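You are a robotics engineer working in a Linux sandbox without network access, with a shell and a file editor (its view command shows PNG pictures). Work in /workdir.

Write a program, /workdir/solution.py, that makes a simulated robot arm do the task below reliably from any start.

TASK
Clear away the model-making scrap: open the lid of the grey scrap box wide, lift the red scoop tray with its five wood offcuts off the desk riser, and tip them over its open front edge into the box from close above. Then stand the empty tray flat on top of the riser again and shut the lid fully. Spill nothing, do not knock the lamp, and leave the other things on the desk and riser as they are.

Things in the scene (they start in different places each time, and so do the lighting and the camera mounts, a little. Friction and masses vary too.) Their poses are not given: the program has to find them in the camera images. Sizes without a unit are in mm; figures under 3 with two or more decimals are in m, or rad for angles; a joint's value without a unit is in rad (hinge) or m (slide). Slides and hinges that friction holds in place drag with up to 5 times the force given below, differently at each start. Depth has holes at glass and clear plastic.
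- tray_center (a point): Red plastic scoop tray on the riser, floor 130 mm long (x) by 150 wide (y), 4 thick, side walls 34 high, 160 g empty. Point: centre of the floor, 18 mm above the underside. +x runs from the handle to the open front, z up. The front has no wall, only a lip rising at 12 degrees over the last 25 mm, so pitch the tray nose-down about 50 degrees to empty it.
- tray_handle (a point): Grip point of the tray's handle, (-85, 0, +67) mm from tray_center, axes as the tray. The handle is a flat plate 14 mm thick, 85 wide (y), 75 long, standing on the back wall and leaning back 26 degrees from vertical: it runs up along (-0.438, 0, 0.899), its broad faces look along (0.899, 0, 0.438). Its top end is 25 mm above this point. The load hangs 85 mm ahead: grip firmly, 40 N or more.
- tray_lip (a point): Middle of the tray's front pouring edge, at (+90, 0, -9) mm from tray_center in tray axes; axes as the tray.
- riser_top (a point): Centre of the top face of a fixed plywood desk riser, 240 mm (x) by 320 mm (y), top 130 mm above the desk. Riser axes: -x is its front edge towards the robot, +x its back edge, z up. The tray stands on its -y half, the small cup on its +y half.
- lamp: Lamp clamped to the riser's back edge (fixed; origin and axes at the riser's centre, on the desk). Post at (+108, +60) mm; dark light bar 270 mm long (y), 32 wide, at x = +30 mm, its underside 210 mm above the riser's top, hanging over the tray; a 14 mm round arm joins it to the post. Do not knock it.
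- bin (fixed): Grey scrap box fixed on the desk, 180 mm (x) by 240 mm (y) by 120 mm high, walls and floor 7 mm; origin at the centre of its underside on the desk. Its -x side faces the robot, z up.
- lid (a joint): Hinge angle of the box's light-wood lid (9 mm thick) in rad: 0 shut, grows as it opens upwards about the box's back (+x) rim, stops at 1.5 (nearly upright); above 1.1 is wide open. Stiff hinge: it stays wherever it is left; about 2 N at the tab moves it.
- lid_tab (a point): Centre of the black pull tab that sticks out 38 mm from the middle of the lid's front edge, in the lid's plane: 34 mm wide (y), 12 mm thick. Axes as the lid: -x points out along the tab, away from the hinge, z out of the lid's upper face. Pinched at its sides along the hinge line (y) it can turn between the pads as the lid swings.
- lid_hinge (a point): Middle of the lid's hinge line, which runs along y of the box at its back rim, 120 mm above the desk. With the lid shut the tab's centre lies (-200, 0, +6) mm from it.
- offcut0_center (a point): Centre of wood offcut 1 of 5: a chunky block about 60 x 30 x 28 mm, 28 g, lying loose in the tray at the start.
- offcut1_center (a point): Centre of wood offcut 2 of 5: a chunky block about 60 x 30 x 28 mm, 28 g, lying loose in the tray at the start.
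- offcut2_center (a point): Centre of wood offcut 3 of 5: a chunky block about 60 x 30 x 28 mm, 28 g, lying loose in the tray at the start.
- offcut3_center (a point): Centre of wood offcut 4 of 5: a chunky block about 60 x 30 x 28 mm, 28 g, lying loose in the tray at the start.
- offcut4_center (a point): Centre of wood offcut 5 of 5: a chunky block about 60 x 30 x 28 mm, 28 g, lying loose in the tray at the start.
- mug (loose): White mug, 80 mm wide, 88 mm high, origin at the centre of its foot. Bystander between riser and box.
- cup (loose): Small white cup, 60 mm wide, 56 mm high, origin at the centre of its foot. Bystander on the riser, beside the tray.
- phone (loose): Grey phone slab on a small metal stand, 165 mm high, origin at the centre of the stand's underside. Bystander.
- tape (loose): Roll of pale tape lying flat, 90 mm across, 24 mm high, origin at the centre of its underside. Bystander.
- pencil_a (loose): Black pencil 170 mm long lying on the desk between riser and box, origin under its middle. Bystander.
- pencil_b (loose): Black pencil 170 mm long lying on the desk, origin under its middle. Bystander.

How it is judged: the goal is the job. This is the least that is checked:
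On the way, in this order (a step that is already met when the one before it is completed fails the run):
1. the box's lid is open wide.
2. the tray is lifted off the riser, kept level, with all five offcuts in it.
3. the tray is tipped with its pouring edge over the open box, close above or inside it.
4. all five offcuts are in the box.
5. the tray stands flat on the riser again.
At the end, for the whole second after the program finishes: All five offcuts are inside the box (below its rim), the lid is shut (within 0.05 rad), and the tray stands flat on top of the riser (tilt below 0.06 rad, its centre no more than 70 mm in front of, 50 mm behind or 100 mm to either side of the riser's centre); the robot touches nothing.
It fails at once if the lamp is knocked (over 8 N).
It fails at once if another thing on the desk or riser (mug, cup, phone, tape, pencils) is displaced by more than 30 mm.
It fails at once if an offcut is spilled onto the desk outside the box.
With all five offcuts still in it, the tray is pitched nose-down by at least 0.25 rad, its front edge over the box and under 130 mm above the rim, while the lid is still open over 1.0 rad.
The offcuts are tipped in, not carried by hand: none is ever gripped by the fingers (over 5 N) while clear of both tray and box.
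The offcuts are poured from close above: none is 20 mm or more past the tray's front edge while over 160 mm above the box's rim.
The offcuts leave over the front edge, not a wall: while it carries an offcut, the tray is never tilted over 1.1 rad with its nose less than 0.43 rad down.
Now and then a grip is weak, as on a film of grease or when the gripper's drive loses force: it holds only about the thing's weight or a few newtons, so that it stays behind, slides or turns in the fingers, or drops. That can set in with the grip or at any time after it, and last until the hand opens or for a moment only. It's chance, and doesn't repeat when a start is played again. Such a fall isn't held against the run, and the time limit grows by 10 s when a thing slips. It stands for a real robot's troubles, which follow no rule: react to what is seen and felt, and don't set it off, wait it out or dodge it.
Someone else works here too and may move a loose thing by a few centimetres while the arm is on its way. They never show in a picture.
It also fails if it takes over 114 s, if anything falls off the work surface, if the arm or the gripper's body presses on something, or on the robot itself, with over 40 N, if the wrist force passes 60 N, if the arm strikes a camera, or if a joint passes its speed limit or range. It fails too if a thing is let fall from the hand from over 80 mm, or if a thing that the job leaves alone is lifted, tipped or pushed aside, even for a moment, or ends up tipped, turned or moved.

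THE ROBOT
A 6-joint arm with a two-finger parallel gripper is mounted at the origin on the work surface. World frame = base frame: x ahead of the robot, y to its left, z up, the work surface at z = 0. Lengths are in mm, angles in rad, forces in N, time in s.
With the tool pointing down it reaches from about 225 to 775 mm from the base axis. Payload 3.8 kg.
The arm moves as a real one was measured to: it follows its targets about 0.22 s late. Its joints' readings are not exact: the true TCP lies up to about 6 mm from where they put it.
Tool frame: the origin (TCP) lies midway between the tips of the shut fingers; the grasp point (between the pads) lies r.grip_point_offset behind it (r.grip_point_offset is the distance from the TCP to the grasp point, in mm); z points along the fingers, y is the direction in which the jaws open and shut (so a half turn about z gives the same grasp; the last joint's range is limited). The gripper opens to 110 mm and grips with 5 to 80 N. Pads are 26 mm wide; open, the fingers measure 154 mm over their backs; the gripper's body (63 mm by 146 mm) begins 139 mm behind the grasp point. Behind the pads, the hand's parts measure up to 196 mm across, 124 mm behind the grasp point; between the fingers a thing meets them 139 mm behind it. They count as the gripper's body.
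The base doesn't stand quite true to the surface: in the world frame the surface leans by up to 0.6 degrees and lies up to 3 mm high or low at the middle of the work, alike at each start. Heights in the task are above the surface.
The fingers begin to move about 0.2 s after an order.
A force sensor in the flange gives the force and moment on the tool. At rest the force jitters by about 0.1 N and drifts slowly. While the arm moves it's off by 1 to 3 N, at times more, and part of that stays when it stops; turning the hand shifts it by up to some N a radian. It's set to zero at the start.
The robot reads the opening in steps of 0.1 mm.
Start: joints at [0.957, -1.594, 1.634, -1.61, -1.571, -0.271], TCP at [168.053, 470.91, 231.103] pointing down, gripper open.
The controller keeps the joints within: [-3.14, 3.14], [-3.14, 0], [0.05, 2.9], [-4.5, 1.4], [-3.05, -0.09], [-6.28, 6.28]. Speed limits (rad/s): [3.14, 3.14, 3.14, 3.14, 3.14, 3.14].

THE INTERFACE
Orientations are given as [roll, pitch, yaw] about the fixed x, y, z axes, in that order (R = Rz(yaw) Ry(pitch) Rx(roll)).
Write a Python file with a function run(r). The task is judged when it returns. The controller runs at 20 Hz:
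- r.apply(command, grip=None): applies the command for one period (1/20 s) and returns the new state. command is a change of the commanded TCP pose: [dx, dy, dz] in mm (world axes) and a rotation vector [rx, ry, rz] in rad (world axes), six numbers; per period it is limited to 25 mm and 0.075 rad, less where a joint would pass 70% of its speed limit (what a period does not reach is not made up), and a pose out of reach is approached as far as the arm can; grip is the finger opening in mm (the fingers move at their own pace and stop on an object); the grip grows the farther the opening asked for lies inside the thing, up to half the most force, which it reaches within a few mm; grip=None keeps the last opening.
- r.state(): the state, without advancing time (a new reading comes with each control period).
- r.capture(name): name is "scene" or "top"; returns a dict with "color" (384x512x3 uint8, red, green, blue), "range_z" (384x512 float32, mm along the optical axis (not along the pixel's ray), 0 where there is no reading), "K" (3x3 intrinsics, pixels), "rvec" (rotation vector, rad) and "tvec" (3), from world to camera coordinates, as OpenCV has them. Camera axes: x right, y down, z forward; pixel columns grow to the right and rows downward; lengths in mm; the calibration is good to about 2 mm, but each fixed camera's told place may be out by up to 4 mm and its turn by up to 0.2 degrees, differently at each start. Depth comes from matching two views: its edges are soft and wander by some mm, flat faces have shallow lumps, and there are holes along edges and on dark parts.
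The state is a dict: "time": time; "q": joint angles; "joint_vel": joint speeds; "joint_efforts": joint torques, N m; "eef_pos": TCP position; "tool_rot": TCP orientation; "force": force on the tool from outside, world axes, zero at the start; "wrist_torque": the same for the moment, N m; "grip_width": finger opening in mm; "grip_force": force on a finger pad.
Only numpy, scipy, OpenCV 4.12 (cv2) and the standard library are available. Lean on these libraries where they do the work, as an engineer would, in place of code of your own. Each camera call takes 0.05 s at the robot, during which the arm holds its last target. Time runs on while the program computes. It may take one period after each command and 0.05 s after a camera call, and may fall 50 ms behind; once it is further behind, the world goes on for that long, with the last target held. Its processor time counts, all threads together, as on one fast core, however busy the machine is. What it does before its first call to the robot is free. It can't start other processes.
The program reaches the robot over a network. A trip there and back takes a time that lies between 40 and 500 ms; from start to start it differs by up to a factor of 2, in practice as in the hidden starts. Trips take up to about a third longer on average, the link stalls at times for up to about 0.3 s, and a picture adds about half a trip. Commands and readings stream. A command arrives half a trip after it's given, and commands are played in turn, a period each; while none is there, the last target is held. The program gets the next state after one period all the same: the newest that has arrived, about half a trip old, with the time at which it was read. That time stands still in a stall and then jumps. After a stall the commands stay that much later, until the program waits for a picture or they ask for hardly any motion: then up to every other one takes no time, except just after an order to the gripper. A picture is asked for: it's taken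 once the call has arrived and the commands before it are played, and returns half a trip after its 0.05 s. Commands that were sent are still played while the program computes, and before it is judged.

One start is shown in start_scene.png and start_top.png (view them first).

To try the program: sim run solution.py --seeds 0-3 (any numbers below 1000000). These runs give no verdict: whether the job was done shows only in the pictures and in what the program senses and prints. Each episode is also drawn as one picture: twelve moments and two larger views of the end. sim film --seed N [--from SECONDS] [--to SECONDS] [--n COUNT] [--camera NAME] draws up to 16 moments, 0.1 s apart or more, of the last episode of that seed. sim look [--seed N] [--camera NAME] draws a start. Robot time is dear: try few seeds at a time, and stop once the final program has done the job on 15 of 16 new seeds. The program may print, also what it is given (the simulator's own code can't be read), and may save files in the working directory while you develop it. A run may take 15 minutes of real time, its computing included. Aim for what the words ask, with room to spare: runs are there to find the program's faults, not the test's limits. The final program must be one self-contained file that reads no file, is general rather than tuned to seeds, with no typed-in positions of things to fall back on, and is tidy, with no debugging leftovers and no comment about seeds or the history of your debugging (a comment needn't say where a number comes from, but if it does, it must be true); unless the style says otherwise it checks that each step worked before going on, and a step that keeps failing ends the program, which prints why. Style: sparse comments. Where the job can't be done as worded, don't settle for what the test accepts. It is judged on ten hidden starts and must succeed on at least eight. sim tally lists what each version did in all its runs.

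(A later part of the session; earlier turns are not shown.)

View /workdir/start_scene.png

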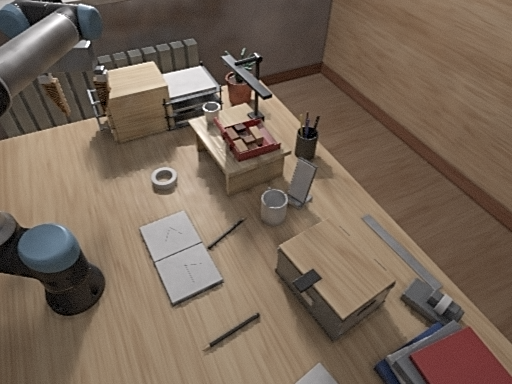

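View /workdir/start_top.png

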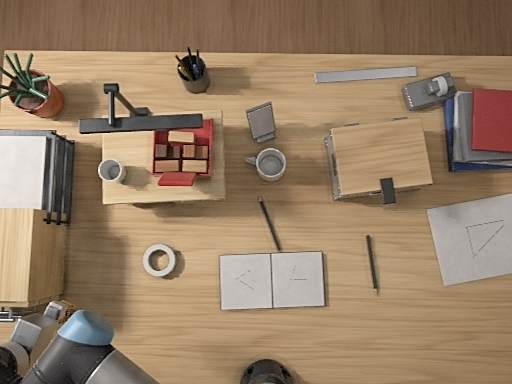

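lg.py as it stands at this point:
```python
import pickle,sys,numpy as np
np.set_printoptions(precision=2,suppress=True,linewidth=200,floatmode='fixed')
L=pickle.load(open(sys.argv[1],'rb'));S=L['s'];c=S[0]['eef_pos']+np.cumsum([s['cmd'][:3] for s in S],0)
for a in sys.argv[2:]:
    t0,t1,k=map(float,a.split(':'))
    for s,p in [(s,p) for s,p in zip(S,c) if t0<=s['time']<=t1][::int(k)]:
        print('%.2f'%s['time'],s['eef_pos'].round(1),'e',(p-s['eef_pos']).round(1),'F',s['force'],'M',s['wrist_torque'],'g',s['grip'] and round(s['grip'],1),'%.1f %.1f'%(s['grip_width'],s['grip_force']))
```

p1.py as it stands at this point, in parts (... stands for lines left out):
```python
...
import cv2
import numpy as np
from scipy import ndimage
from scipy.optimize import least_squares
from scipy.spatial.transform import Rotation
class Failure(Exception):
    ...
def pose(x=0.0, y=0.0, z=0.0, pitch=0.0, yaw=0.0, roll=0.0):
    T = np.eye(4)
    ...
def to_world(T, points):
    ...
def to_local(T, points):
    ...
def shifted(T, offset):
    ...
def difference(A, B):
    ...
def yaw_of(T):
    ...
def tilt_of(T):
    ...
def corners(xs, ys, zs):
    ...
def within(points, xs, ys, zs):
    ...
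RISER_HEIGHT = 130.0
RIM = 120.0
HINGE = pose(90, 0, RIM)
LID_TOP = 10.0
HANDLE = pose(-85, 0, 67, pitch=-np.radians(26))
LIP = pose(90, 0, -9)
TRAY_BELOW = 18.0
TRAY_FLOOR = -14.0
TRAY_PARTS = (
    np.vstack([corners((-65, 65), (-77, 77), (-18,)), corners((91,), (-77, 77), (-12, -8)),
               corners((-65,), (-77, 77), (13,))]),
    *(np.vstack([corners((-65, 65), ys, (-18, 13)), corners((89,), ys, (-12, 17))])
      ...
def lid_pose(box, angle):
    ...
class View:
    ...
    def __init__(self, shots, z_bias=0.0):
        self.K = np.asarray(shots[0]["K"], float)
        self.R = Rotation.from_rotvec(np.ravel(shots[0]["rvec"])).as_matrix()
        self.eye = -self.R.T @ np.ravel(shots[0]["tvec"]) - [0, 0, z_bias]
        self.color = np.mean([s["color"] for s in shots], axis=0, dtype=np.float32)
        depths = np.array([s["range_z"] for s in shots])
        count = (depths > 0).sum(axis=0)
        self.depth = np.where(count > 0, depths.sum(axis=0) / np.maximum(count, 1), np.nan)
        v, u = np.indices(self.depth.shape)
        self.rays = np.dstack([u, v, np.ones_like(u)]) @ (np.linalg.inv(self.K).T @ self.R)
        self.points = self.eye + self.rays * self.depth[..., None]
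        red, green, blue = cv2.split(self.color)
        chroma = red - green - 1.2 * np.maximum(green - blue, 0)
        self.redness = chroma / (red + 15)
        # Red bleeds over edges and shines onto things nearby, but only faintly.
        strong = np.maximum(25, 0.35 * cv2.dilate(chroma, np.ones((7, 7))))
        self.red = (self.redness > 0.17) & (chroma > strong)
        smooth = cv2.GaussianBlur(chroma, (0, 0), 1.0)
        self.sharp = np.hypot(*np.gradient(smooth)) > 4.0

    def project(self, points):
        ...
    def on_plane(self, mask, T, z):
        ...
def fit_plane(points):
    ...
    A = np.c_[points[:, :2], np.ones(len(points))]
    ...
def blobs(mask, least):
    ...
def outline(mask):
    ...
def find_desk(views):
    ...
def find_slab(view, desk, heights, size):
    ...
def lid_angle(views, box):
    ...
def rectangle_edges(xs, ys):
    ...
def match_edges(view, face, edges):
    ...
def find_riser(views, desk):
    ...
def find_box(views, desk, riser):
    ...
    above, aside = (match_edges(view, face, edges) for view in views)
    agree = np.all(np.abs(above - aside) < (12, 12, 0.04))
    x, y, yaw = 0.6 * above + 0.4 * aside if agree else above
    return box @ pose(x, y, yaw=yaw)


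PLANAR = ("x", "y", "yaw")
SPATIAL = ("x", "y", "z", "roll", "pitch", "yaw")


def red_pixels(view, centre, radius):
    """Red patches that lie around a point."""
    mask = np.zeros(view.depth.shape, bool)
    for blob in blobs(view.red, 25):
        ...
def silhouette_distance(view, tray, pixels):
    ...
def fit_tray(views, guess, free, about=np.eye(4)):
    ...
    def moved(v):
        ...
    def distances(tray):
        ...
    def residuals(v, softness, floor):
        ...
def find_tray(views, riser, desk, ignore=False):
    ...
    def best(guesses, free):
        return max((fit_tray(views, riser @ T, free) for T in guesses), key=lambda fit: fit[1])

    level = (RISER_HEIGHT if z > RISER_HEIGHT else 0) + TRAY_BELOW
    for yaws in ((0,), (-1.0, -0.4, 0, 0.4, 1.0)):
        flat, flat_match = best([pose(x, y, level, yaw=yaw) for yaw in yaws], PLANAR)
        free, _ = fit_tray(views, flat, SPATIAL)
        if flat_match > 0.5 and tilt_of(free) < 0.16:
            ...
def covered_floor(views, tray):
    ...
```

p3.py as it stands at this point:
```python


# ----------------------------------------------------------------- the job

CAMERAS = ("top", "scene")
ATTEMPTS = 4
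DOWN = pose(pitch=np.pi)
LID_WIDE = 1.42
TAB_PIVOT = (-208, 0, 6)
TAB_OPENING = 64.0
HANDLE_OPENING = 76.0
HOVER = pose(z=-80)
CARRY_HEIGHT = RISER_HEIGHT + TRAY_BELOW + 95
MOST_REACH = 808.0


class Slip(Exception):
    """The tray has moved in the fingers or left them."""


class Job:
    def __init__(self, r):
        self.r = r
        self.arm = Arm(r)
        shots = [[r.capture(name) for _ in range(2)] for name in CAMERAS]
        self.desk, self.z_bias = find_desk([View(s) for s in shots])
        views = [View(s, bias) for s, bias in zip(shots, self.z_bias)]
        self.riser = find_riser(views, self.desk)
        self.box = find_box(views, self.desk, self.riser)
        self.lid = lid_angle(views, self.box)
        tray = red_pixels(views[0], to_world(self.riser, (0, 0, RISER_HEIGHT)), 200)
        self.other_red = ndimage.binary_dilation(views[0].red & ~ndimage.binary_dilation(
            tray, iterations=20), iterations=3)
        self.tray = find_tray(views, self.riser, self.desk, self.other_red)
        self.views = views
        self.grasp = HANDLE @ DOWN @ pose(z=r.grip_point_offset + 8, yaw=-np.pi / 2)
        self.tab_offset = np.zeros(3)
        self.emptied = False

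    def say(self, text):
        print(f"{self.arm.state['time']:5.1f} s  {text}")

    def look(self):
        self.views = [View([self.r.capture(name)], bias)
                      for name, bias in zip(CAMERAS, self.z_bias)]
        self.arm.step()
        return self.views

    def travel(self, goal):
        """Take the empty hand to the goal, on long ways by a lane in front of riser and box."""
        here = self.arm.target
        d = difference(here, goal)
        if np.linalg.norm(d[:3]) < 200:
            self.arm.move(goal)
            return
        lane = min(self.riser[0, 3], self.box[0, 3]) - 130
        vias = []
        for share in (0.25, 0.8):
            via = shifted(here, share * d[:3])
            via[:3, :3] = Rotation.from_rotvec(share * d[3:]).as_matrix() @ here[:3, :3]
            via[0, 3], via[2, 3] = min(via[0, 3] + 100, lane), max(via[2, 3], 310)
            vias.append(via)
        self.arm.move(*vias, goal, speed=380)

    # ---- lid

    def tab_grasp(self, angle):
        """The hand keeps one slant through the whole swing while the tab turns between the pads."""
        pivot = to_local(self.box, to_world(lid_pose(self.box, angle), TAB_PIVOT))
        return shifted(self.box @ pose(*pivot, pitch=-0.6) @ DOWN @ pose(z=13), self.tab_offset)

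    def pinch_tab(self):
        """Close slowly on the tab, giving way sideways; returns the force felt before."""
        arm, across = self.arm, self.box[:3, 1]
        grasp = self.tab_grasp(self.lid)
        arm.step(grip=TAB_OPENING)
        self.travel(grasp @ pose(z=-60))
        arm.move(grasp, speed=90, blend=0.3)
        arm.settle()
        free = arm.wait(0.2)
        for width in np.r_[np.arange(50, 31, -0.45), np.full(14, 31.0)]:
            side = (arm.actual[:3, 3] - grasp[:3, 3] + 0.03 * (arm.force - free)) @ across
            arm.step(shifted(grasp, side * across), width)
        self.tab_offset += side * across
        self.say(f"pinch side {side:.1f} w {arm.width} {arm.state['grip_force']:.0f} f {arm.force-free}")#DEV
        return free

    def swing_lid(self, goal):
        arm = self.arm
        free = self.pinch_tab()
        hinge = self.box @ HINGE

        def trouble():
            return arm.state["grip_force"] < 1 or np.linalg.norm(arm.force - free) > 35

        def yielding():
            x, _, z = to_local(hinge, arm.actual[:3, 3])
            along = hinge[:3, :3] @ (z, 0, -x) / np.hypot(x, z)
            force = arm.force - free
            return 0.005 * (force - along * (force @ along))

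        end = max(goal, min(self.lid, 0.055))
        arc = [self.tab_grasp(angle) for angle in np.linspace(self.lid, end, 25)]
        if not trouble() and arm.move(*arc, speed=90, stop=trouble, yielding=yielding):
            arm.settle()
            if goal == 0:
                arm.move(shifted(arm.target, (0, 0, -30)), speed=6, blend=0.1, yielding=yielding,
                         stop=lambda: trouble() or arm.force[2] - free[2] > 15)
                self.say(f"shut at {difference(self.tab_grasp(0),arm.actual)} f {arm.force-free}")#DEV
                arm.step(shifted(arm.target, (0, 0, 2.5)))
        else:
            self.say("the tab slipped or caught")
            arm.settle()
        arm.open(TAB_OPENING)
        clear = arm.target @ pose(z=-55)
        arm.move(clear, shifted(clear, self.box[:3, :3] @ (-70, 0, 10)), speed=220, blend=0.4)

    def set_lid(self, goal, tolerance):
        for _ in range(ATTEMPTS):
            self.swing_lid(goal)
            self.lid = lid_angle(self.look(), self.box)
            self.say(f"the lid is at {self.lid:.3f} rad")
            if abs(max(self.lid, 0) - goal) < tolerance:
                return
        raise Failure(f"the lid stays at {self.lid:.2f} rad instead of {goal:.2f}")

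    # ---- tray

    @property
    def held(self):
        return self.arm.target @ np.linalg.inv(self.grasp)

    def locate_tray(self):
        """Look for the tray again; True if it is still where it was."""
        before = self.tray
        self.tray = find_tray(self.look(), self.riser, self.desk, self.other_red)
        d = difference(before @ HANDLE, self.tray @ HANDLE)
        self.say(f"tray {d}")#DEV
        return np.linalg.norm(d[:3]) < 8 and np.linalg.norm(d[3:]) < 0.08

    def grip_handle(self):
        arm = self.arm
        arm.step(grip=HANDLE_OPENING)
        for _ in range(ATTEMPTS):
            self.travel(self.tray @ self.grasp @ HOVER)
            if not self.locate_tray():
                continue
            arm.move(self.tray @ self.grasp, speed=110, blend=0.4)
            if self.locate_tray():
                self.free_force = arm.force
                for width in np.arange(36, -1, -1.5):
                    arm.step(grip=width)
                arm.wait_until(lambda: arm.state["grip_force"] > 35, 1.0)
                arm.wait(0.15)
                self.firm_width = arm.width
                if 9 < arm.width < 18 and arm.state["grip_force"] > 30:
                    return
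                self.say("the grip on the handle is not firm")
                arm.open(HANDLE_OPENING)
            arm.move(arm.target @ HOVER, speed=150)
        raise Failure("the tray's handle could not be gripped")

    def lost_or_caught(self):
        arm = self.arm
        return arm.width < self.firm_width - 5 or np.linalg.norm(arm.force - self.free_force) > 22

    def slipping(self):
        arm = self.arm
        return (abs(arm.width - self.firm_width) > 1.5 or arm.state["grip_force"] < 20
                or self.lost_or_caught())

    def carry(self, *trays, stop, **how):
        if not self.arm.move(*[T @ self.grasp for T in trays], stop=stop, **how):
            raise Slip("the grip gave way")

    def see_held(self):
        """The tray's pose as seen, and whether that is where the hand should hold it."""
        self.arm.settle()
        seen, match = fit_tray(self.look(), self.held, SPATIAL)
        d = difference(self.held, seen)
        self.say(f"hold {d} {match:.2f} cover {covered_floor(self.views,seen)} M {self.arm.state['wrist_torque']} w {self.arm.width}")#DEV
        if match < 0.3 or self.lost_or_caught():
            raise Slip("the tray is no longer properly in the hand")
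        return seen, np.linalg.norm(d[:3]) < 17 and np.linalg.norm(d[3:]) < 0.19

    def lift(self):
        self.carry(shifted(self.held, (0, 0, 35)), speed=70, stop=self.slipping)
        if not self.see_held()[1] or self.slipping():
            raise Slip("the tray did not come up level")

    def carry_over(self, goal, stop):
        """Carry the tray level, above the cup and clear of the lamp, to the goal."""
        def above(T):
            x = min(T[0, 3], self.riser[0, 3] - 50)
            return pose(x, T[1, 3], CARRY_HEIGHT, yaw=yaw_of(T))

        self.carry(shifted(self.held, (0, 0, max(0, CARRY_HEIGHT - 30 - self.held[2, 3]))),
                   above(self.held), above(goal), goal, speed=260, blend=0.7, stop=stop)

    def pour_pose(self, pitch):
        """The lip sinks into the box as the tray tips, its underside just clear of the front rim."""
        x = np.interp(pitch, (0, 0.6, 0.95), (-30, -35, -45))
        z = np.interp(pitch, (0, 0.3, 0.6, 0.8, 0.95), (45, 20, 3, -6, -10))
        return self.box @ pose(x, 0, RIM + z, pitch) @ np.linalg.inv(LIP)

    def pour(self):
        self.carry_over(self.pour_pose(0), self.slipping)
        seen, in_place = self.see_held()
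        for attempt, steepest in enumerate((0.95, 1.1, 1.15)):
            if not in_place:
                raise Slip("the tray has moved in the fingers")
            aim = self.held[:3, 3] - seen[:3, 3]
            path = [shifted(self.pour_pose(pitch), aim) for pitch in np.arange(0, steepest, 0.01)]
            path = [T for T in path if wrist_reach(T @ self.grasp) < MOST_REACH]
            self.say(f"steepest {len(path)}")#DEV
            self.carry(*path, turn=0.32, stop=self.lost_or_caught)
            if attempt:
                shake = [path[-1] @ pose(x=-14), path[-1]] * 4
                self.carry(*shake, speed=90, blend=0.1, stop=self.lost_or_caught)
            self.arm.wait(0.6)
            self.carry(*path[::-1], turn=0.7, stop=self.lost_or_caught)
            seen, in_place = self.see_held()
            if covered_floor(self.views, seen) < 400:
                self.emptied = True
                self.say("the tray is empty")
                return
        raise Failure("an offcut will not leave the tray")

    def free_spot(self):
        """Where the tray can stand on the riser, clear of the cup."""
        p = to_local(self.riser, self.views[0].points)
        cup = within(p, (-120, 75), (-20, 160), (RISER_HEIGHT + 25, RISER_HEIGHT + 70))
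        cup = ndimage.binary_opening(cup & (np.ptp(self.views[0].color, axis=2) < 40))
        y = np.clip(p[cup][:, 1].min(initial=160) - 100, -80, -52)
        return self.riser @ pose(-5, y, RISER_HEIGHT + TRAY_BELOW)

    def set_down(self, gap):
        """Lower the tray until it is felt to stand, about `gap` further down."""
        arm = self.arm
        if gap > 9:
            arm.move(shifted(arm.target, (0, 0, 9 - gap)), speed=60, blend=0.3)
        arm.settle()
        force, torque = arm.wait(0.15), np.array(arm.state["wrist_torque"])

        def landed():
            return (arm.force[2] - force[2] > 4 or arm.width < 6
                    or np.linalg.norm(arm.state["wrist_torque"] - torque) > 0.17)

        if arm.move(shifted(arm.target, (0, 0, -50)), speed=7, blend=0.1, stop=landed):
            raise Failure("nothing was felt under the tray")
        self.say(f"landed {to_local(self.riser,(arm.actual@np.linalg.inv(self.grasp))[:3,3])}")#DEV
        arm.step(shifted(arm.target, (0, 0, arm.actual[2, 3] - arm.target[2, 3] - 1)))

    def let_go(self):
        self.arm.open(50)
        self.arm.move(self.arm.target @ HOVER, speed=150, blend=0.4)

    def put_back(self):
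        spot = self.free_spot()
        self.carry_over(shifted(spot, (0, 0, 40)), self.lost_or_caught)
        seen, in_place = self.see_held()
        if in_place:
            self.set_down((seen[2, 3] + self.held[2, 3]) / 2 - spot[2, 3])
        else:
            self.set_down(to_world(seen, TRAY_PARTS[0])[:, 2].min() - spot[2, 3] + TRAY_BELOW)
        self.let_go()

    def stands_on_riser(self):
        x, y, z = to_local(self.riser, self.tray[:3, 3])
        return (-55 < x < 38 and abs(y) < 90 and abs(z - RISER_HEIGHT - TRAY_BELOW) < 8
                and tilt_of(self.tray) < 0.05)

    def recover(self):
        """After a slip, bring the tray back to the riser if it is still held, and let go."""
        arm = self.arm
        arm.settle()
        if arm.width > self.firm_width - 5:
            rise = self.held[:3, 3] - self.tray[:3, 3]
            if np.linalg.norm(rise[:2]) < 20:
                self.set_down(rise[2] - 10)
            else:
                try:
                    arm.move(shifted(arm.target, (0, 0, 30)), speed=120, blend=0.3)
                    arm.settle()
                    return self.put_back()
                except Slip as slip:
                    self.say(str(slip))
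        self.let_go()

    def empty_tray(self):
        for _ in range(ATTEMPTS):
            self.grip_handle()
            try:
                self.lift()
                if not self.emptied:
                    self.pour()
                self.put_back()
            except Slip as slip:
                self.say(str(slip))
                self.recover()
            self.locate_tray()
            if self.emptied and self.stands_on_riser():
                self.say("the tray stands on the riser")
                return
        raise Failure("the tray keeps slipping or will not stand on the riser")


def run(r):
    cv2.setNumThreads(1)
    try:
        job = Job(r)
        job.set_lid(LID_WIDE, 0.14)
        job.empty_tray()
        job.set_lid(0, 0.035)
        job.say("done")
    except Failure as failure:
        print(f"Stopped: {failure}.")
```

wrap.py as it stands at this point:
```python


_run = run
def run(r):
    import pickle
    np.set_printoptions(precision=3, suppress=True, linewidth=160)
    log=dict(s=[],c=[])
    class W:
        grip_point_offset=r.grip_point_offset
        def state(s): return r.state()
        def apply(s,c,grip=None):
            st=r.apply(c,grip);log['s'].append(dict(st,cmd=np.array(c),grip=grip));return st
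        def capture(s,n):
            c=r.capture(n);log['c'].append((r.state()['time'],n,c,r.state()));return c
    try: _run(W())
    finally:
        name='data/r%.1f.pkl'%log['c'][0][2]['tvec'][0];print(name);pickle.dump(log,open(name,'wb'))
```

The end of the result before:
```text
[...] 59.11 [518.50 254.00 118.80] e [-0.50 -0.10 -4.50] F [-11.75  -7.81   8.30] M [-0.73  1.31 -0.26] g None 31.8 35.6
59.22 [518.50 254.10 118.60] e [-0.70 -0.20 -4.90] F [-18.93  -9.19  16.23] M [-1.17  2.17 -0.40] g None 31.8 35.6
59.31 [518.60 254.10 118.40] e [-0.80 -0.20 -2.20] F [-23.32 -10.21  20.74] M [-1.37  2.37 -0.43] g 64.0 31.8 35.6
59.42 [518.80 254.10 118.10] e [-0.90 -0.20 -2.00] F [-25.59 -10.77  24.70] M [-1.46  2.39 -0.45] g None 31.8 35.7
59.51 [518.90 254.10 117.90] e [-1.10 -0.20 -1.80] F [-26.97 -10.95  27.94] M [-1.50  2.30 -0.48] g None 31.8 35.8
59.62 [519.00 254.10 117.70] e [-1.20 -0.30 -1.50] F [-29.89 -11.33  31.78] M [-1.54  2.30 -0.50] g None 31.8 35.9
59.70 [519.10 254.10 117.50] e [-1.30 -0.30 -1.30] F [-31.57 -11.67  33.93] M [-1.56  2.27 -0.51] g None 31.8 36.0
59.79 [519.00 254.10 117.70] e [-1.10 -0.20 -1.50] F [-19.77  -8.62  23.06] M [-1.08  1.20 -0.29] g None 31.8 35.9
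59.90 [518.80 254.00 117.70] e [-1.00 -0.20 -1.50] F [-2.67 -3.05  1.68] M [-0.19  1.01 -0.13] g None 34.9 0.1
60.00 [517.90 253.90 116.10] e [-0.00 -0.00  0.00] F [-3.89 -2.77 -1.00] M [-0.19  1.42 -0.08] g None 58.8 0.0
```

```bash
cd /workdir; python3 - <<'E'
def rep(s,a,b):
    assert a in s,a
    return s.replace(a,b)
s=open('p1.py').read()
s=rep(s,"np.maximum(25, 0.35","np.maximum(17, 0.4");s=rep(s,"(self.redness > 0.17)","(self.redness > 0.14)");s=rep(s,"> 4.0","> 5.0");s=rep(s,"0.6 * h","0.8 * h")
s=rep(s,"if flat_match > 0.5 and tilt_of(free) < 0.16:","if flat_match > 0.45 and tilt_of(free) < 0.15 and abs(free[2, 3] - flat[2, 3]) < 12:")
s+='''

def has_strays(before, after):
    """Whether a low wooden thing lies somewhere that was bare in the earlier view."""
    rise = after.points[..., 2] - before.points[..., 2]
    red, _, blue = cv2.split(after.color)
    wooden = (red > 1.3 * blue) & ~ndimage.binary_dilation(after.red, iterations=3)
    bare = before.points[..., 2] < RISER_HEIGHT + 12
    return bool(blobs(ndimage.binary_opening((rise > 16) & (rise < 70) & wooden & bare,
                                             np.ones((5, 5))), 50))
'''
open('p1.py','w').write(s)

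s=open('p2.py').read()
s+='''
    def feel_down(self, distance, touched, yielding=None):
        """Creep down until something is touched; False if nothing is.

        The target never runs far ahead of the measured height, which bounds the force however
        late the readings are.
        """
        heights = [self.actual[2, 3]]
        while not touched() and (len(heights) < 30 or heights[-30] - heights[-1] > 0.5):
            if heights[0] - heights[-1] > distance:
                return False
            target = shifted(self.target, yielding()) if yielding else self.target.copy()
            target[2, 3] = max(target[2, 3] - 0.35, heights[-1] - 3.0)
            self.step(target)
            heights.append(self.actual[2, 3])
        self.step(shifted(self.target, (0, 0, heights[-1] - 0.7 - self.target[2, 3])))
        return True
'''
open('p2.py','w').write(s)

s=open('p3.py').read()
a=s.index("                arm.move(shifted(arm.target, (0, 0, -30))");b=s.index('        else:\n            self.say("the tab')
s=s[:a]+'''                arm.feel_down(30, lambda: trouble() or arm.force[2] - free[2] > 14, yielding)
                self.say(f"shut at {difference(self.tab_grasp(0),arm.actual)} f {arm.force-free}")#DEV
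'''+s[b:]
a=s.index("        if arm.move(shifted(arm.target, (0, 0, -50))");b=s.index('    def let_go')
s=s[:a]+'''        if not arm.feel_down(50, landed):
            raise Failure("nothing was felt under the tray")
        self.say(f"landed {to_local(self.riser,(arm.actual@np.linalg.inv(self.grasp))[:3,3])}")#DEV

'''+s[b:]
s=rep(s,"fit_tray(self.look(), self.held, SPATIAL)",'fit_tray(self.look(), self.held, ("x", "y", "z", "roll"), HANDLE)')
s=rep(s,"np.linalg.norm(d[:3]) < 17 and np.linalg.norm(d[3:]) < 0.19","np.linalg.norm(d[:3]) < 20 and np.linalg.norm(d[3:]) < 0.15")
s=rep(s,"match < 0.3 or","match < 0.2 or")
s=rep(s,'''arm.state["grip_force"] > 30:''','''arm.state["grip_force"] > 25:''')
s=rep(s,'w {self.arm.width}")','w {self.arm.width:.1f} {self.arm.state[\'grip_force\']:.0f}")')
s=rep(s,"        self.views = views\n","        self.views = self.first_views = views\n")
s=rep(s,'''        for _ in range(ATTEMPTS):
            self.travel(self.tray''','''        for _ in range(ATTEMPTS + 1):
            if tilt_of(self.tray) > 0.75 or wrist_reach(self.tray @ self.grasp) > MOST_REACH:
                raise Failure("the tray lies where its handle cannot be gripped")
            self.travel(self.tray''')
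s=rep(s,'''        job.say("done")''','''        if has_strays(job.first_views[0], job.views[0]):
            raise Failure("an offcut lies outside the box")
        job.say("done")''')
open('p3.py','w').write(s)
E
cat > inj.py <<'E'


_Job=Job
class Job(_Job):
    """fault injection, chosen by start"""
    def __init__(s,r):
        super().__init__(r)
        s.key='%.1f'%r.capture('top')['tvec'][0];s.n=None;s.done=set();step=s.arm.step
        def st(target=None,grip=None):
            if s.n is not None:
                s.n-=1
                if s.n==0: grip=s.w;s.n=None;s.say(f'INJECT {grip}')
            step(target,grip)
        s.arm.step=st
        if s.key=='-7.4': s.tray=s.tray@pose(25,-20)
    def arm_(s,tag,key,n,w):
        if s.key==key and tag not in s.done: s.done.add(tag);s.n=n;s.w=w
    def pinch_tab(s):
        f=super().pinch_tab();s.arm_('tab','-7.4',30,40)
        if s.emptied: s.arm_('tab2','13.3',22,40)
        return f
    def lift(s): s.arm_('lift','-7.4',1,14.5);super().lift()
    def pour(s): s.arm_('p','13.3',25,13.0);super().pour()
    def put_back(s): s.arm_('b','-20.5',28,40);super().put_back()
E
sed -i "s/c=r.capture(n);log\['c'\].append((r.state()\['time'\],n,c,r.state()));return c/c=r.capture(n);log['c']+=[(r.state()['time'],n,c,r.state())][:len(log['c'])<40];return c/; s#data/r%#data/q%#" wrap.py
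cat p1.py p2.py p3.py inj.py wrap.py > devinj.py; time sim run devinj.py --seeds 0-2
```

```text
seed 0: ran (88.68 s, 0.38 s of it while the program computed)
  peaks (forces smoothed over 0.04 s; joint_speed as a share of its limit): {'wrist_N': 25.86, 'joint_speed': 0.42}
  printed:
      9.3 s  pinch side 0.8 w 31.647000000000002 29 f [ 1.871 -0.608 -1.89 ]
     10.8 s  INJECT 40
     11.2 s  the tab slipped or caught
     14.0 s  the lid is at 0.573 rad
     19.2 s  pinch side 0.1 w 31.647000000000002 30 f [-0.205 -0.147  0.147]
     24.4 s  the lid is at 1.413 rad
     27.4 s  tray [-27.32   16.956   0.161  -0.     -0.     -0.002]
     28.8 s  tray [-0.088 -0.161  0.001  0.     0.     0.002]
     30.6 s  tray [ 0.04  -0.436  0.     0.     0.     0.003]
     32.2 s  the grip on the handle is not firm
     35.1 s  tray [ 1.974  0.902 -0.013 -0.    -0.    -0.008]
     36.9 s  tray [-0.422 -0.512  0.003  0.     0.     0.004]
     38.3 s  INJECT 14.5
     38.7 s  the grip gave way
     40.5 s  landed [  5.119 -50.379 155.664]
     42.5 s  tray [ 2.24   0.814 -0.015 -0.    -0.    -0.016]
     43.8 s  tray [ 0.427 -0.47  -0.002  0.     0.     0.003]
     45.6 s  tray [-0.58   0.124  0.004 -0.    -0.    -0.002]
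     49.1 s  hold [-0.033 -3.201  1.033  0.033  0.003  0.016] 0.83 cover 3732.0 M [-0.178  1.806  0.   ] w 12.2 40
     53.8 s  hold [-1.033  3.767 -1.726 -0.009 -0.002 -0.004] 0.92 cover 3448.0 M [-0.319  1.784  0.007] w 12.2 40
     53.8 s  steepest 95
     60.9 s  hold [-0.58   3.556 -1.524 -0.001 -0.    -0.001] 0.95 cover 0.0 M [-0.258  1.515  0.004] w 12.1 40
     60.9 s  the tray is empty
     65.4 s  hold [ 2.043 -1.207  0.371 -0.006 -0.001 -0.003] 0.70 cover 0.0 M [-0.177  1.534  0.002] w 12.1 40
     68.6 s  landed [ -5.041 -51.994 148.087]
     70.7 s  tray [-10.166  -2.349   0.066   0.      0.      0.   ]
     70.7 s  the tray stands on the riser
     77.6 s  pinch side 0.5 w 31.509999999999998 19 f [-0.425  0.359 -0.599]
     85.0 s  shut at [-0.45  -0.843 -2.494 -0.002 -0.002 -0.   ] f [-11.076   2.873  17.894]
     87.2 s  the lid is at -0.008 rad
     87.2 s  done
    data/q-7.4.pkl
seed 1: ran (90.33 s, 0.55 s of it while the program computed)
  peaks (forces smoothed over 0.04 s; joint_speed as a share of its limit): {'wrist_N': 29.27, 'joint_speed': 0.66}
  printed:
      8.5 s  pinch side -0.0 w 31.784 32 f [ 0.723 -0.175  0.201]
     14.9 s  the lid is at 1.423 rad
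     18.1 s  tray [ 0.073 -0.003 -0.     0.    -0.     0.   ]
     19.9 s  tray [-0.134 -0.021  0.     0.    -0.     0.001]
     23.3 s  hold [-6.318 -0.553 -3.41   0.017  0.002  0.008] 0.80 cover 1696.0 M [-0.194  1.738 -0.016] w 12.2 40
     24.6 s  INJECT 13.0
     25.0 s  the grip gave way
     30.1 s  hold [-7.275 -0.462 -3.231 -0.006 -0.001 -0.003] 0.84 cover 1892.0 M [-0.272  1.735 -0.02 ] w 13.3 14
     32.9 s  landed [ -5.187 -79.892 150.675]
     35.0 s  tray [ -1.082 -25.889  -0.005   0.     -0.      0.027]
     36.3 s  tray [-0.035  0.039  0.    -0.     0.    -0.001]
     38.1 s  tray [-0.155  0.197  0.001 -0.     0.    -0.   ]
     41.6 s  hold [-7.142 -0.968 -2.665  0.011  0.001  0.005] 0.78 cover 1608.0 M [-0.241  1.733 -0.002] w 12.2 40
     46.6 s  hold [-0.863 -3.938  0.17   0.025 -0.001  0.012] 0.81 cover 1852.0 M [ 0.083  1.771 -0.046] w 12.2 40
     46.6 s  steepest 95
     53.7 s  hold [-0.736 -3.398 -0.219  0.012 -0.001  0.006] 0.73 cover 0.0 M [ 0.058  1.476 -0.023] w 12.1 40
     53.7 s  the tray is empty
     58.6 s  hold [-5.571 -0.978 -4.233  0.009  0.001  0.005] 0.69 cover 0.0 M [-0.219  1.441 -0.017] w 12.1 40
     61.4 s  landed [ -5.079 -51.94  151.961]
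     63.5 s  tray [-3.522 27.309  0.022 -0.     0.    -0.001]
     63.5 s  the tray stands on the riser
     70.6 s  pinch side 2.9 w 31.647000000000002 30 f [-1.671  0.271  0.397]
     71.7 s  INJECT 40
     72.2 s  the tab slipped or caught
     75.0 s  the lid is at 1.059 rad
     80.4 s  pinch side -0.8 w 31.647000000000002 29 f [ 0.803 -0.555 -0.849]
     86.7 s  shut at [-0.92  -1.981 -1.526  0.001 -0.003  0.   ] f [-16.053  -4.728  18.532]
     88.9 s  the lid is at -0.004 rad
     88.9 s  done
    data/q13.3.pkl
seed 2: ran (52.3 s, 0.47 s of it while the program computed)
  peaks (forces smoothed over 0.04 s; joint_speed as a share of its limit): {'wrist_N': 8.79, 'joint_speed': 0.38}
  printed:
      9.3 s  pinch side 1.3 w 31.647000000000002 30 f [ 3.18  -0.361 -2.537]
     15.9 s  the lid is at 1.415 rad
     19.0 s  tray [-0.059 -0.027  0.     0.     0.     0.   ]
     20.9 s  tray [-0.087 -0.205  0.     0.     0.     0.003]
     24.6 s  hold [ 3.435 -2.955  0.689  0.032 -0.005  0.016] 0.79 cover 2688.0 M [ 0.27   1.743 -0.013] w 12.2 40
     29.0 s  hold [ 0.746 -0.198 -1.846  0.016 -0.003  0.008] 0.87 cover 3172.0 M [ 0.3    1.733 -0.007] w 12.2 40
     29.0 s  steepest 95
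     36.1 s  hold [ 0.998 -0.56  -2.381  0.012 -0.002  0.006] 0.84 cover 0.0 M [0.254 1.439 0.001] w 12.1 40
     36.1 s  the tray is empty
     37.5 s  INJECT 40
     40.6 s  hold [0. 0. 0. 0. 0. 0.] 0.00 cover 17588.0 M [ 0.162  1.127 -0.007] w 40.0 0
     40.6 s  the tray is no longer properly in the hand
    Stopped: nothing was felt under the tray.
    data/q-20.5.pkl
seed 0 drawn, picture: /workdir/pics/film_23_0.png
seed 1 drawn, picture: /workdir/pics/film_23_1.png
seed 2 drawn, picture: /workdir/pics/film_23_2.png
3 run

real	1m41.691s
user	0m0.029s
sys	0m0.008s
```

```bash
cd /workdir; python3 lg.py data/q-7.4.pkl 31.2:32.8:2 38.2:41:3; sim film --seed 2 --from 37 --to 41 --n 6 --camera top
```

View /workdir/pics/film_23_2.png

```text
31.23 [530.20 234.80 192.30] e [ 0.00 -0.00  0.00] F [-3.68  0.31 -0.38] M [-0.14  1.23 -0.01] g 19.5 33.4 0.0
31.32 [530.20 234.80 192.30] e [0.00 0.00 0.00] F [-4.15 -0.04 -0.55] M [-0.13  1.23 -0.00] g 16.5 29.5 0.0
31.44 [530.20 234.80 192.40] e [ 0.00 -0.00 -0.00] F [-3.92 -0.10 -0.29] M [-0.13  1.23 -0.01] g 13.5 25.6 0.0
31.54 [530.20 234.80 192.30] e [ 0.00 -0.00  0.00] F [-4.09 -0.05 -0.18] M [-0.14  1.23 -0.01] g 10.5 22.6 0.0
31.63 [530.20 234.80 192.40] e [ 0.00 -0.00 -0.00] F [-3.91 -0.29 -0.51] M [-0.14  1.23 -0.01] g 7.5 19.9 0.0
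31.73 [530.10 234.80 192.20] e [0.10 0.00 0.20] F [-4.78  0.05 -1.32] M [-0.18  1.70  0.00] g 4.5 17.0 0.7
31.82 [530.00 234.80 192.10] e [0.20 0.00 0.20] F [-4.23 -0.10 -1.56] M [-0.17  1.53  0.00] g 1.5 14.5 0.5
31.82 [530.00 234.80 192.10] e [0.20 0.00 0.20] F [-4.23 -0.10 -1.56] M [-0.17  1.53  0.00] g None 14.5 0.5
32.02 [530.10 234.80 192.20] e [ 0.10 -0.10  0.20] F [-4.05  0.43 -1.79] M [-0.04  1.33  0.15] g None 12.2 40.0
32.13 [530.10 234.80 192.20] e [ 0.10 -0.10  0.20] F [-4.50  0.25 -1.67] M [-0.07  1.49  0.11] g None 13.6 9.1
32.23 [530.10 234.80 192.20] e [ 0.10 -0.00  0.20] F [-4.36  0.30 -1.73] M [-0.09  1.47  0.09] g 76.0 13.6 8.8
32.33 [530.10 234.80 192.20] e [ 0.10 -0.00  0.20] F [-4.50  0.21 -1.50] M [-0.08  1.47  0.09] g None 13.6 8.8
32.43 [530.10 234.80 192.20] e [ 0.10 -0.00  0.20] F [-4.33  0.10 -1.90] M [-0.08  1.46  0.09] g None 13.6 8.8
32.53 [530.10 234.80 192.20] e [ 0.10 -0.00  0.20] F [-4.26  0.02 -1.97] M [-0.08  1.47  0.09] g None 13.6 8.8
32.64 [530.10 234.80 192.20] e [ 0.10 -0.00  0.20] F [-4.53 -0.07 -1.25] M [-0.08  1.47  0.09] g None 13.6 8.8
32.73 [530.10 234.80 192.30] e [ 0.10 -0.00  0.10] F [-4.05 -0.03 -0.42] M [-0.13  1.21  0.01] g None 22.7 0.0
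38.25 [532.10 235.20 192.10] e [ 0.10 -0.00  0.20] F [-4.74  0.15 -2.17] M [-0.08  1.45  0.10] g None 12.2 40.0
38.39 [532.10 235.20 192.10] e [ 0.10 -0.00  0.50] F [-4.49  0.12 -2.09] M [-0.09  1.45  0.10] g None 12.2 40.0
38.55 [532.10 235.20 192.10] e [ 0.10 -0.00  4.00] F [-4.52  0.32 -1.84] M [-0.08  1.46  0.10] g None 12.2 40.0
38.70 [532.10 235.20 192.30] e [ 0.10 -0.00 12.30] F [-3.88  0.06 -2.72] M [-0.11  1.40  0.07] g None 13.0 20.0
38.85 [532.00 235.20 194.30] e [ 0.20  0.00 10.40] F [-4.74 -0.45 -3.04] M [-0.17  1.60 -0.00] g None 14.4 0.5
39.00 [532.10 235.20 199.70] e [0.10 0.00 4.90] F [-4.65  0.36 -2.32] M [-0.12  1.42  0.03] g None 14.5 1.0
39.12 [532.00 235.20 202.60] e [0.20 0.00 2.00] F [-4.92  1.30 -3.52] M [-0.12  1.71  0.03] g None 14.5 3.7
39.30 [532.00 235.20 203.80] e [0.30 0.00 0.80] F [-4.82  0.39 -4.02] M [-0.18  1.82 -0.00] g None 14.7 4.7
39.45 [531.90 235.10 204.00] e [0.30 0.00 0.60] F [-4.77  0.22 -3.98] M [-0.19  1.82  0.00] g None 14.7 4.7
39.59 [531.90 235.10 204.10] e [ 0.30  0.00 -0.50] F [-4.40  0.44 -4.08] M [-0.18  1.82  0.01] g None 14.7 4.7
39.74 [531.90 235.10 204.10] e [ 0.30  0.00 -1.60] F [-4.36  0.58 -3.87] M [-0.17  1.81  0.01] g None 14.7 4.7
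39.90 [531.90 235.20 203.50] e [ 0.30  0.00 -2.00] F [-4.24  0.70 -3.73] M [-0.17  1.78  0.01] g None 14.7 4.3
40.04 [532.00 235.20 202.70] e [ 0.30  0.00 -2.30] F [-4.55  0.56 -3.63] M [-0.17  1.75  0.01] g None 14.5 3.5
40.18 [532.00 235.20 201.80] e [ 0.20  0.00 -2.40] F [-4.38  0.56 -3.44] M [-0.17  1.71  0.00] g None 14.5 2.6
40.34 [532.00 235.20 200.80] e [ 0.20  0.00 -2.40] F [-4.96 -0.17 -2.62] M [-0.16  1.66  0.01] g None 14.5 1.6
40.49 [532.00 235.20 199.80] e [ 0.20  0.00 -0.00] F [-4.90  0.50 -2.18] M [-0.15  1.62  0.01] g 50 14.5 0.8
40.64 [532.00 235.20 198.80] e [0.20 0.00 1.00] F [-4.88  0.87 -1.70] M [-0.14  1.59  0.01] g None 14.5 0.5
40.78 [532.00 235.20 198.90] e [0.20 0.00 0.80] F [-4.85  0.57 -2.05] M [-0.14  1.58  0.01] g None 14.5 0.5
40.93 [532.20 235.20 199.50] e [ 0.00 -0.00  0.20] F [-5.03  0.76 -0.16] M [-0.10  1.25  0.00] g None 39.0 0.0
picture: /workdir/pics/part_0_2.png
```

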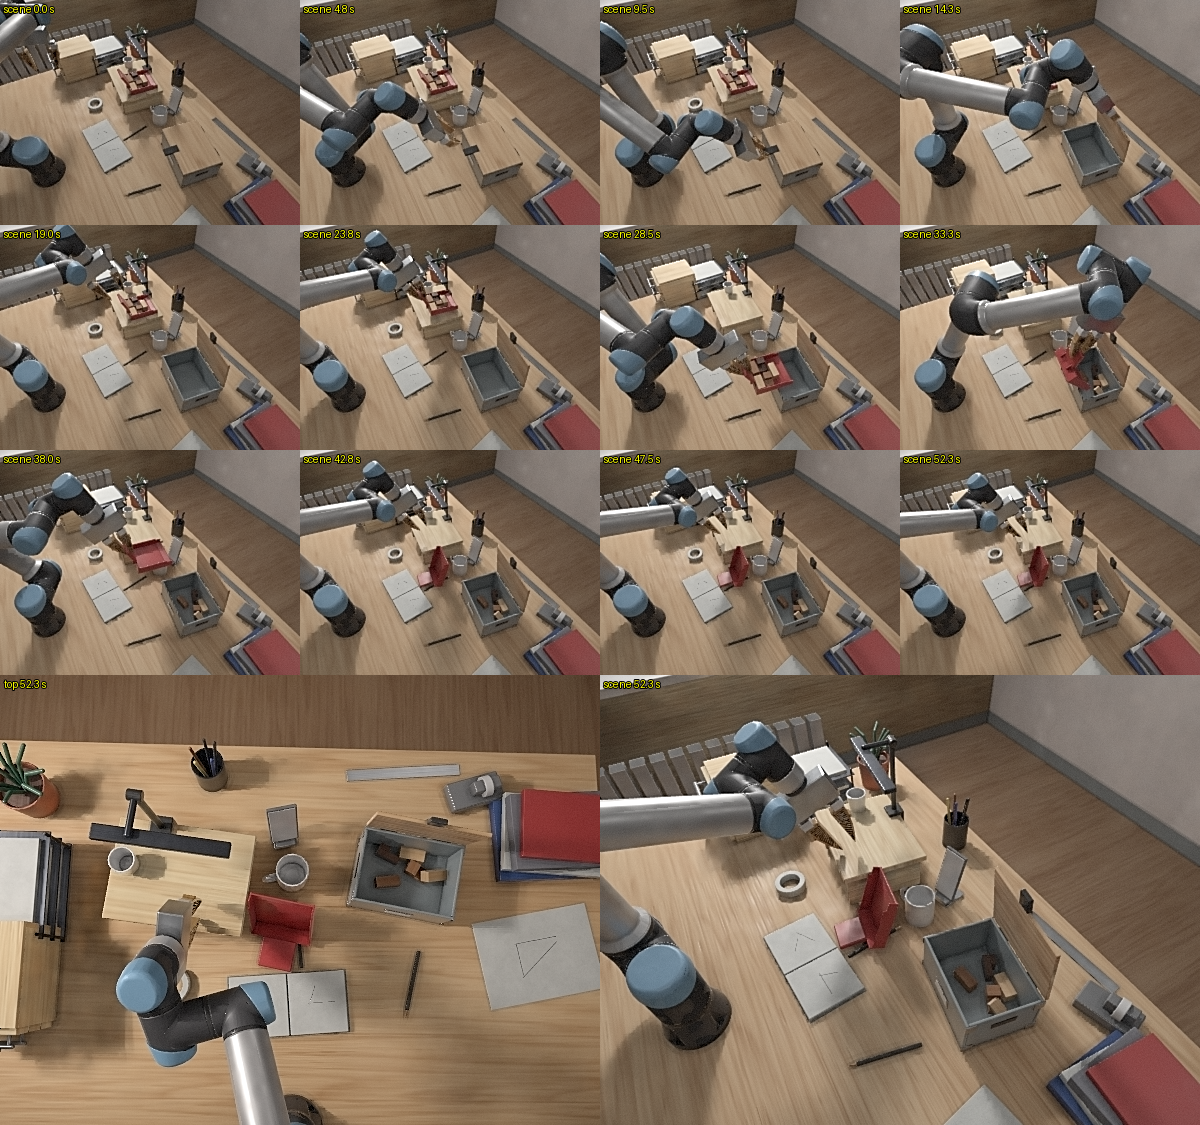

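```bash
cd /workdir; python3 - <<'E'
import pickle,numpy as np,glob
np.set_printoptions(precision=2,suppress=True)
for f in ('r13.3','r16.4','r5.7','r-0.1'):
    S=pickle.load(open(f'data/{f}.pkl','rb'))['s'];v=np.abs([s['joint_vel'] for s in S]);q=np.array([s['q'] for s in S])
    print(f,v.max(0),[round(S[i]['time'],1) for i in v.argmax(0)],q.min(0),q.max(0))
def rep(s,a,b):
    assert a in s,a
    return s.replace(a,b)
s=open('p3.py').read()
s=rep(s,'''        self.tab_offset += side * across
''','''        self.tab_offset += side * across
        if arm.state["grip_force"] < 0.3:
            self.tab_offset += 6 * grasp[:3, 2]
''')
s=rep(s,'arm.state["grip_force"] < 1 or','arm.state["grip_force"] < 0.3 or')
a=s.index("    def lost_or_caught");b=s.index("    def carry(")
s=s[:a]+'''    def lost(self):
        return self.arm.width < self.firm_width - 5

    def caught(self):
        return np.linalg.norm(self.arm.force - self.free_force) > 22

    def lost_or_caught(self):
        return self.lost() or self.caught()

    def slipping(self):
        weak = abs(self.arm.width - self.firm_width) > 1.5 or self.arm.state["grip_force"] < 20
        return weak or self.caught()

'''+s[b:]
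a=s.index("    def see_held");b=s.index("    def carry_over")
s=s[:a]+'''    def see_held(self):
        """The carried tray's pose as seen, or None if it is nowhere near where it should be."""
        self.arm.settle()
        seen, match = fit_tray(self.look(), self.held, BETWEEN_PADS, HANDLE)
        self.say(f"hold {difference(self.held, seen)} {match:.2f} cover {covered_floor(self.views,seen)} M {self.arm.state['wrist_torque']} w {self.arm.width:.1f} {self.arm.state['grip_force']:.0f}")#DEV
        return seen if match > 0.25 else None

    def in_place(self, seen):
        if seen is None:
            return False
        d = difference(self.held, seen)
        return np.linalg.norm(d[:3]) < 20 and np.linalg.norm(d[3:]) < 0.15

    def check_hold(self):
        seen = self.see_held()
        if self.slipping() or not self.in_place(seen):
            raise Slip("the tray does not sit firmly in the hand")
        return seen

    def lift(self):
        self.carry(shifted(self.held, (0, 0, 35)), speed=70, stop=self.slipping)
        self.check_hold()

'''+s[b:]
s=rep(s,'''        seen, in_place = self.see_held()
        for attempt, steepest in enumerate((0.95, 1.1, 1.15)):
            if not in_place:
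                raise Slip("the tray has moved in the fingers")
''','''        seen = self.check_hold()
        for attempt, steepest in enumerate((0.95, 1.05, 1.12)):
''')
s=rep(s,'''            seen, in_place = self.see_held()
            if covered_floor(self.views, seen) < 400:
                self.emptied = True
                self.say("the tray is empty")
                return
''','''            seen = self.see_held()
            if seen is not None and covered_floor(self.views, seen) < 400:
                self.emptied = True
                self.say("the tray is empty")
                return
            if self.slipping() or not self.in_place(seen):
                raise Slip("the tray has moved in the fingers")
''')
s=rep(s,'''        p = to_local(self.riser, self.views[0].points)
''','''        top = self.views[0]
        p = to_local(self.riser, top.points)
''')
s=rep(s,'''        cup = ndimage.binary_opening(cup & (np.ptp(self.views[0].color, axis=2) < 40))
''','''        cup &= (np.ptp(top.color, axis=2) < 40) & ~ndimage.maximum_filter(top.red, 17)
        cup = ndimage.binary_opening(cup)
''')
a=s.index("    def set_down");b=s.index("    def let_go")
s=s[:a]+'''    def set_down(self, spot):
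        """Lower the tray, which hangs above the spot, until it is felt to stand."""
        arm = self.arm
        seen = self.see_held()
        if seen is not None:
            lowest = to_local(spot, to_world(seen, TRAY_PARTS[0]))[:, 2].min() + TRAY_BELOW
            gap = min(lowest + 3, self.held[2, 3] - spot[2, 3])
            arm.move(shifted(arm.target, (0, 0, min(0, 9 - gap))), speed=60, blend=0.3,
                     stop=self.caught)
            arm.settle()
        force, torque = arm.wait(0.15), np.array(arm.state["wrist_torque"])

        def landed():
            # In a weak grip the tray droops, and its first touch does not mean that it stands.
            touch = np.linalg.norm(arm.state["wrist_torque"] - torque) > 0.2
            return (touch and not self.slipping() or arm.force[2] - force[2] > 5
                    or self.lost_or_caught())

        if not arm.feel_down(self.held[2, 3] - spot[2, 3] + 15, landed):
            self.say("the tray was not felt to land")
        self.say(f"landed {to_local(self.riser,(arm.actual@np.linalg.inv(self.grasp))[:3,3])}")#DEV

'''+s[b:]
a=s.index("        seen, in_place = self.see_held()\n        if in_place");b=s.index("    def stands_on")
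s=s[:a]+"        self.set_down(spot)\n\n"+s[b:]
a=s.index("    def recover");b=s.index("    def empty_tray")
s=s[:a]+'''    def recover(self):
        """After a slip, stand the tray where it was picked up if that is below, or on the riser."""
        if self.caught():
            self.arm.move(shifted(self.arm.actual, (-10, 0, 25)), speed=120, blend=0.2)
            self.arm.settle()
        if self.lost():
            return
        if np.linalg.norm(self.held[:2, 3] - self.tray[:2, 3]) < 15:
            self.set_down(self.tray)
            return
        try:
            self.put_back()
        except Slip as slip:
            self.say(str(slip))

'''+s[b:]
s=rep(s,'''                self.recover()
''','''                self.recover()
            self.let_go()
''')
s=rep(s,"        self.emptied = False\n","        self.firm_width = self.free_force = None\n        self.emptied = False\n")
open('p3.py','w').write(s)
s=open('p1.py').read()
s=rep(s,'SPATIAL = (','BETWEEN_PADS = ("x", "y", "z", "roll")\nSPATIAL = (')
open('p1.py','w').write(s)
E
```

```text
r13.3 [1.34 0.93 1.15 1.13 0.75 2.07] [46.7, 47.2, 32.9, 3.7, 46.7, 46.6] [-1.1  -2.14  0.63 -2.76 -1.95 -2.77] [ 0.96 -0.93  2.22 -0.8  -1.13  0.62]
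r16.4 [1.24 0.9  1.11 1.01 0.73 1.96] [16.7, 48.8, 34.3, 34.4, 16.6, 16.7] [-1.07 -2.09  0.67 -2.75 -1.96 -2.69] [ 0.96 -0.94  2.23 -0.82 -1.15  0.65]
r5.7 [1.22 0.83 1.08 0.89 0.68 0.97] [3.4, 48.5, 32.7, 32.8, 33.6, 25.2] [-1.3  -2.03  0.63 -2.35 -1.89 -2.89] [ 0.96 -0.93  2.09 -0.9  -0.98 -0.27]
r-0.1 [1.24 0.88 1.37 1.07 0.6  0.91] [3.6, 52.2, 34.1, 34.1, 35.0, 16.9] [-1.26 -2.1   0.43 -2.57 -1.81 -2.56] [ 0.96 -0.82  2.26 -0.75 -1.03 -0.27]
```

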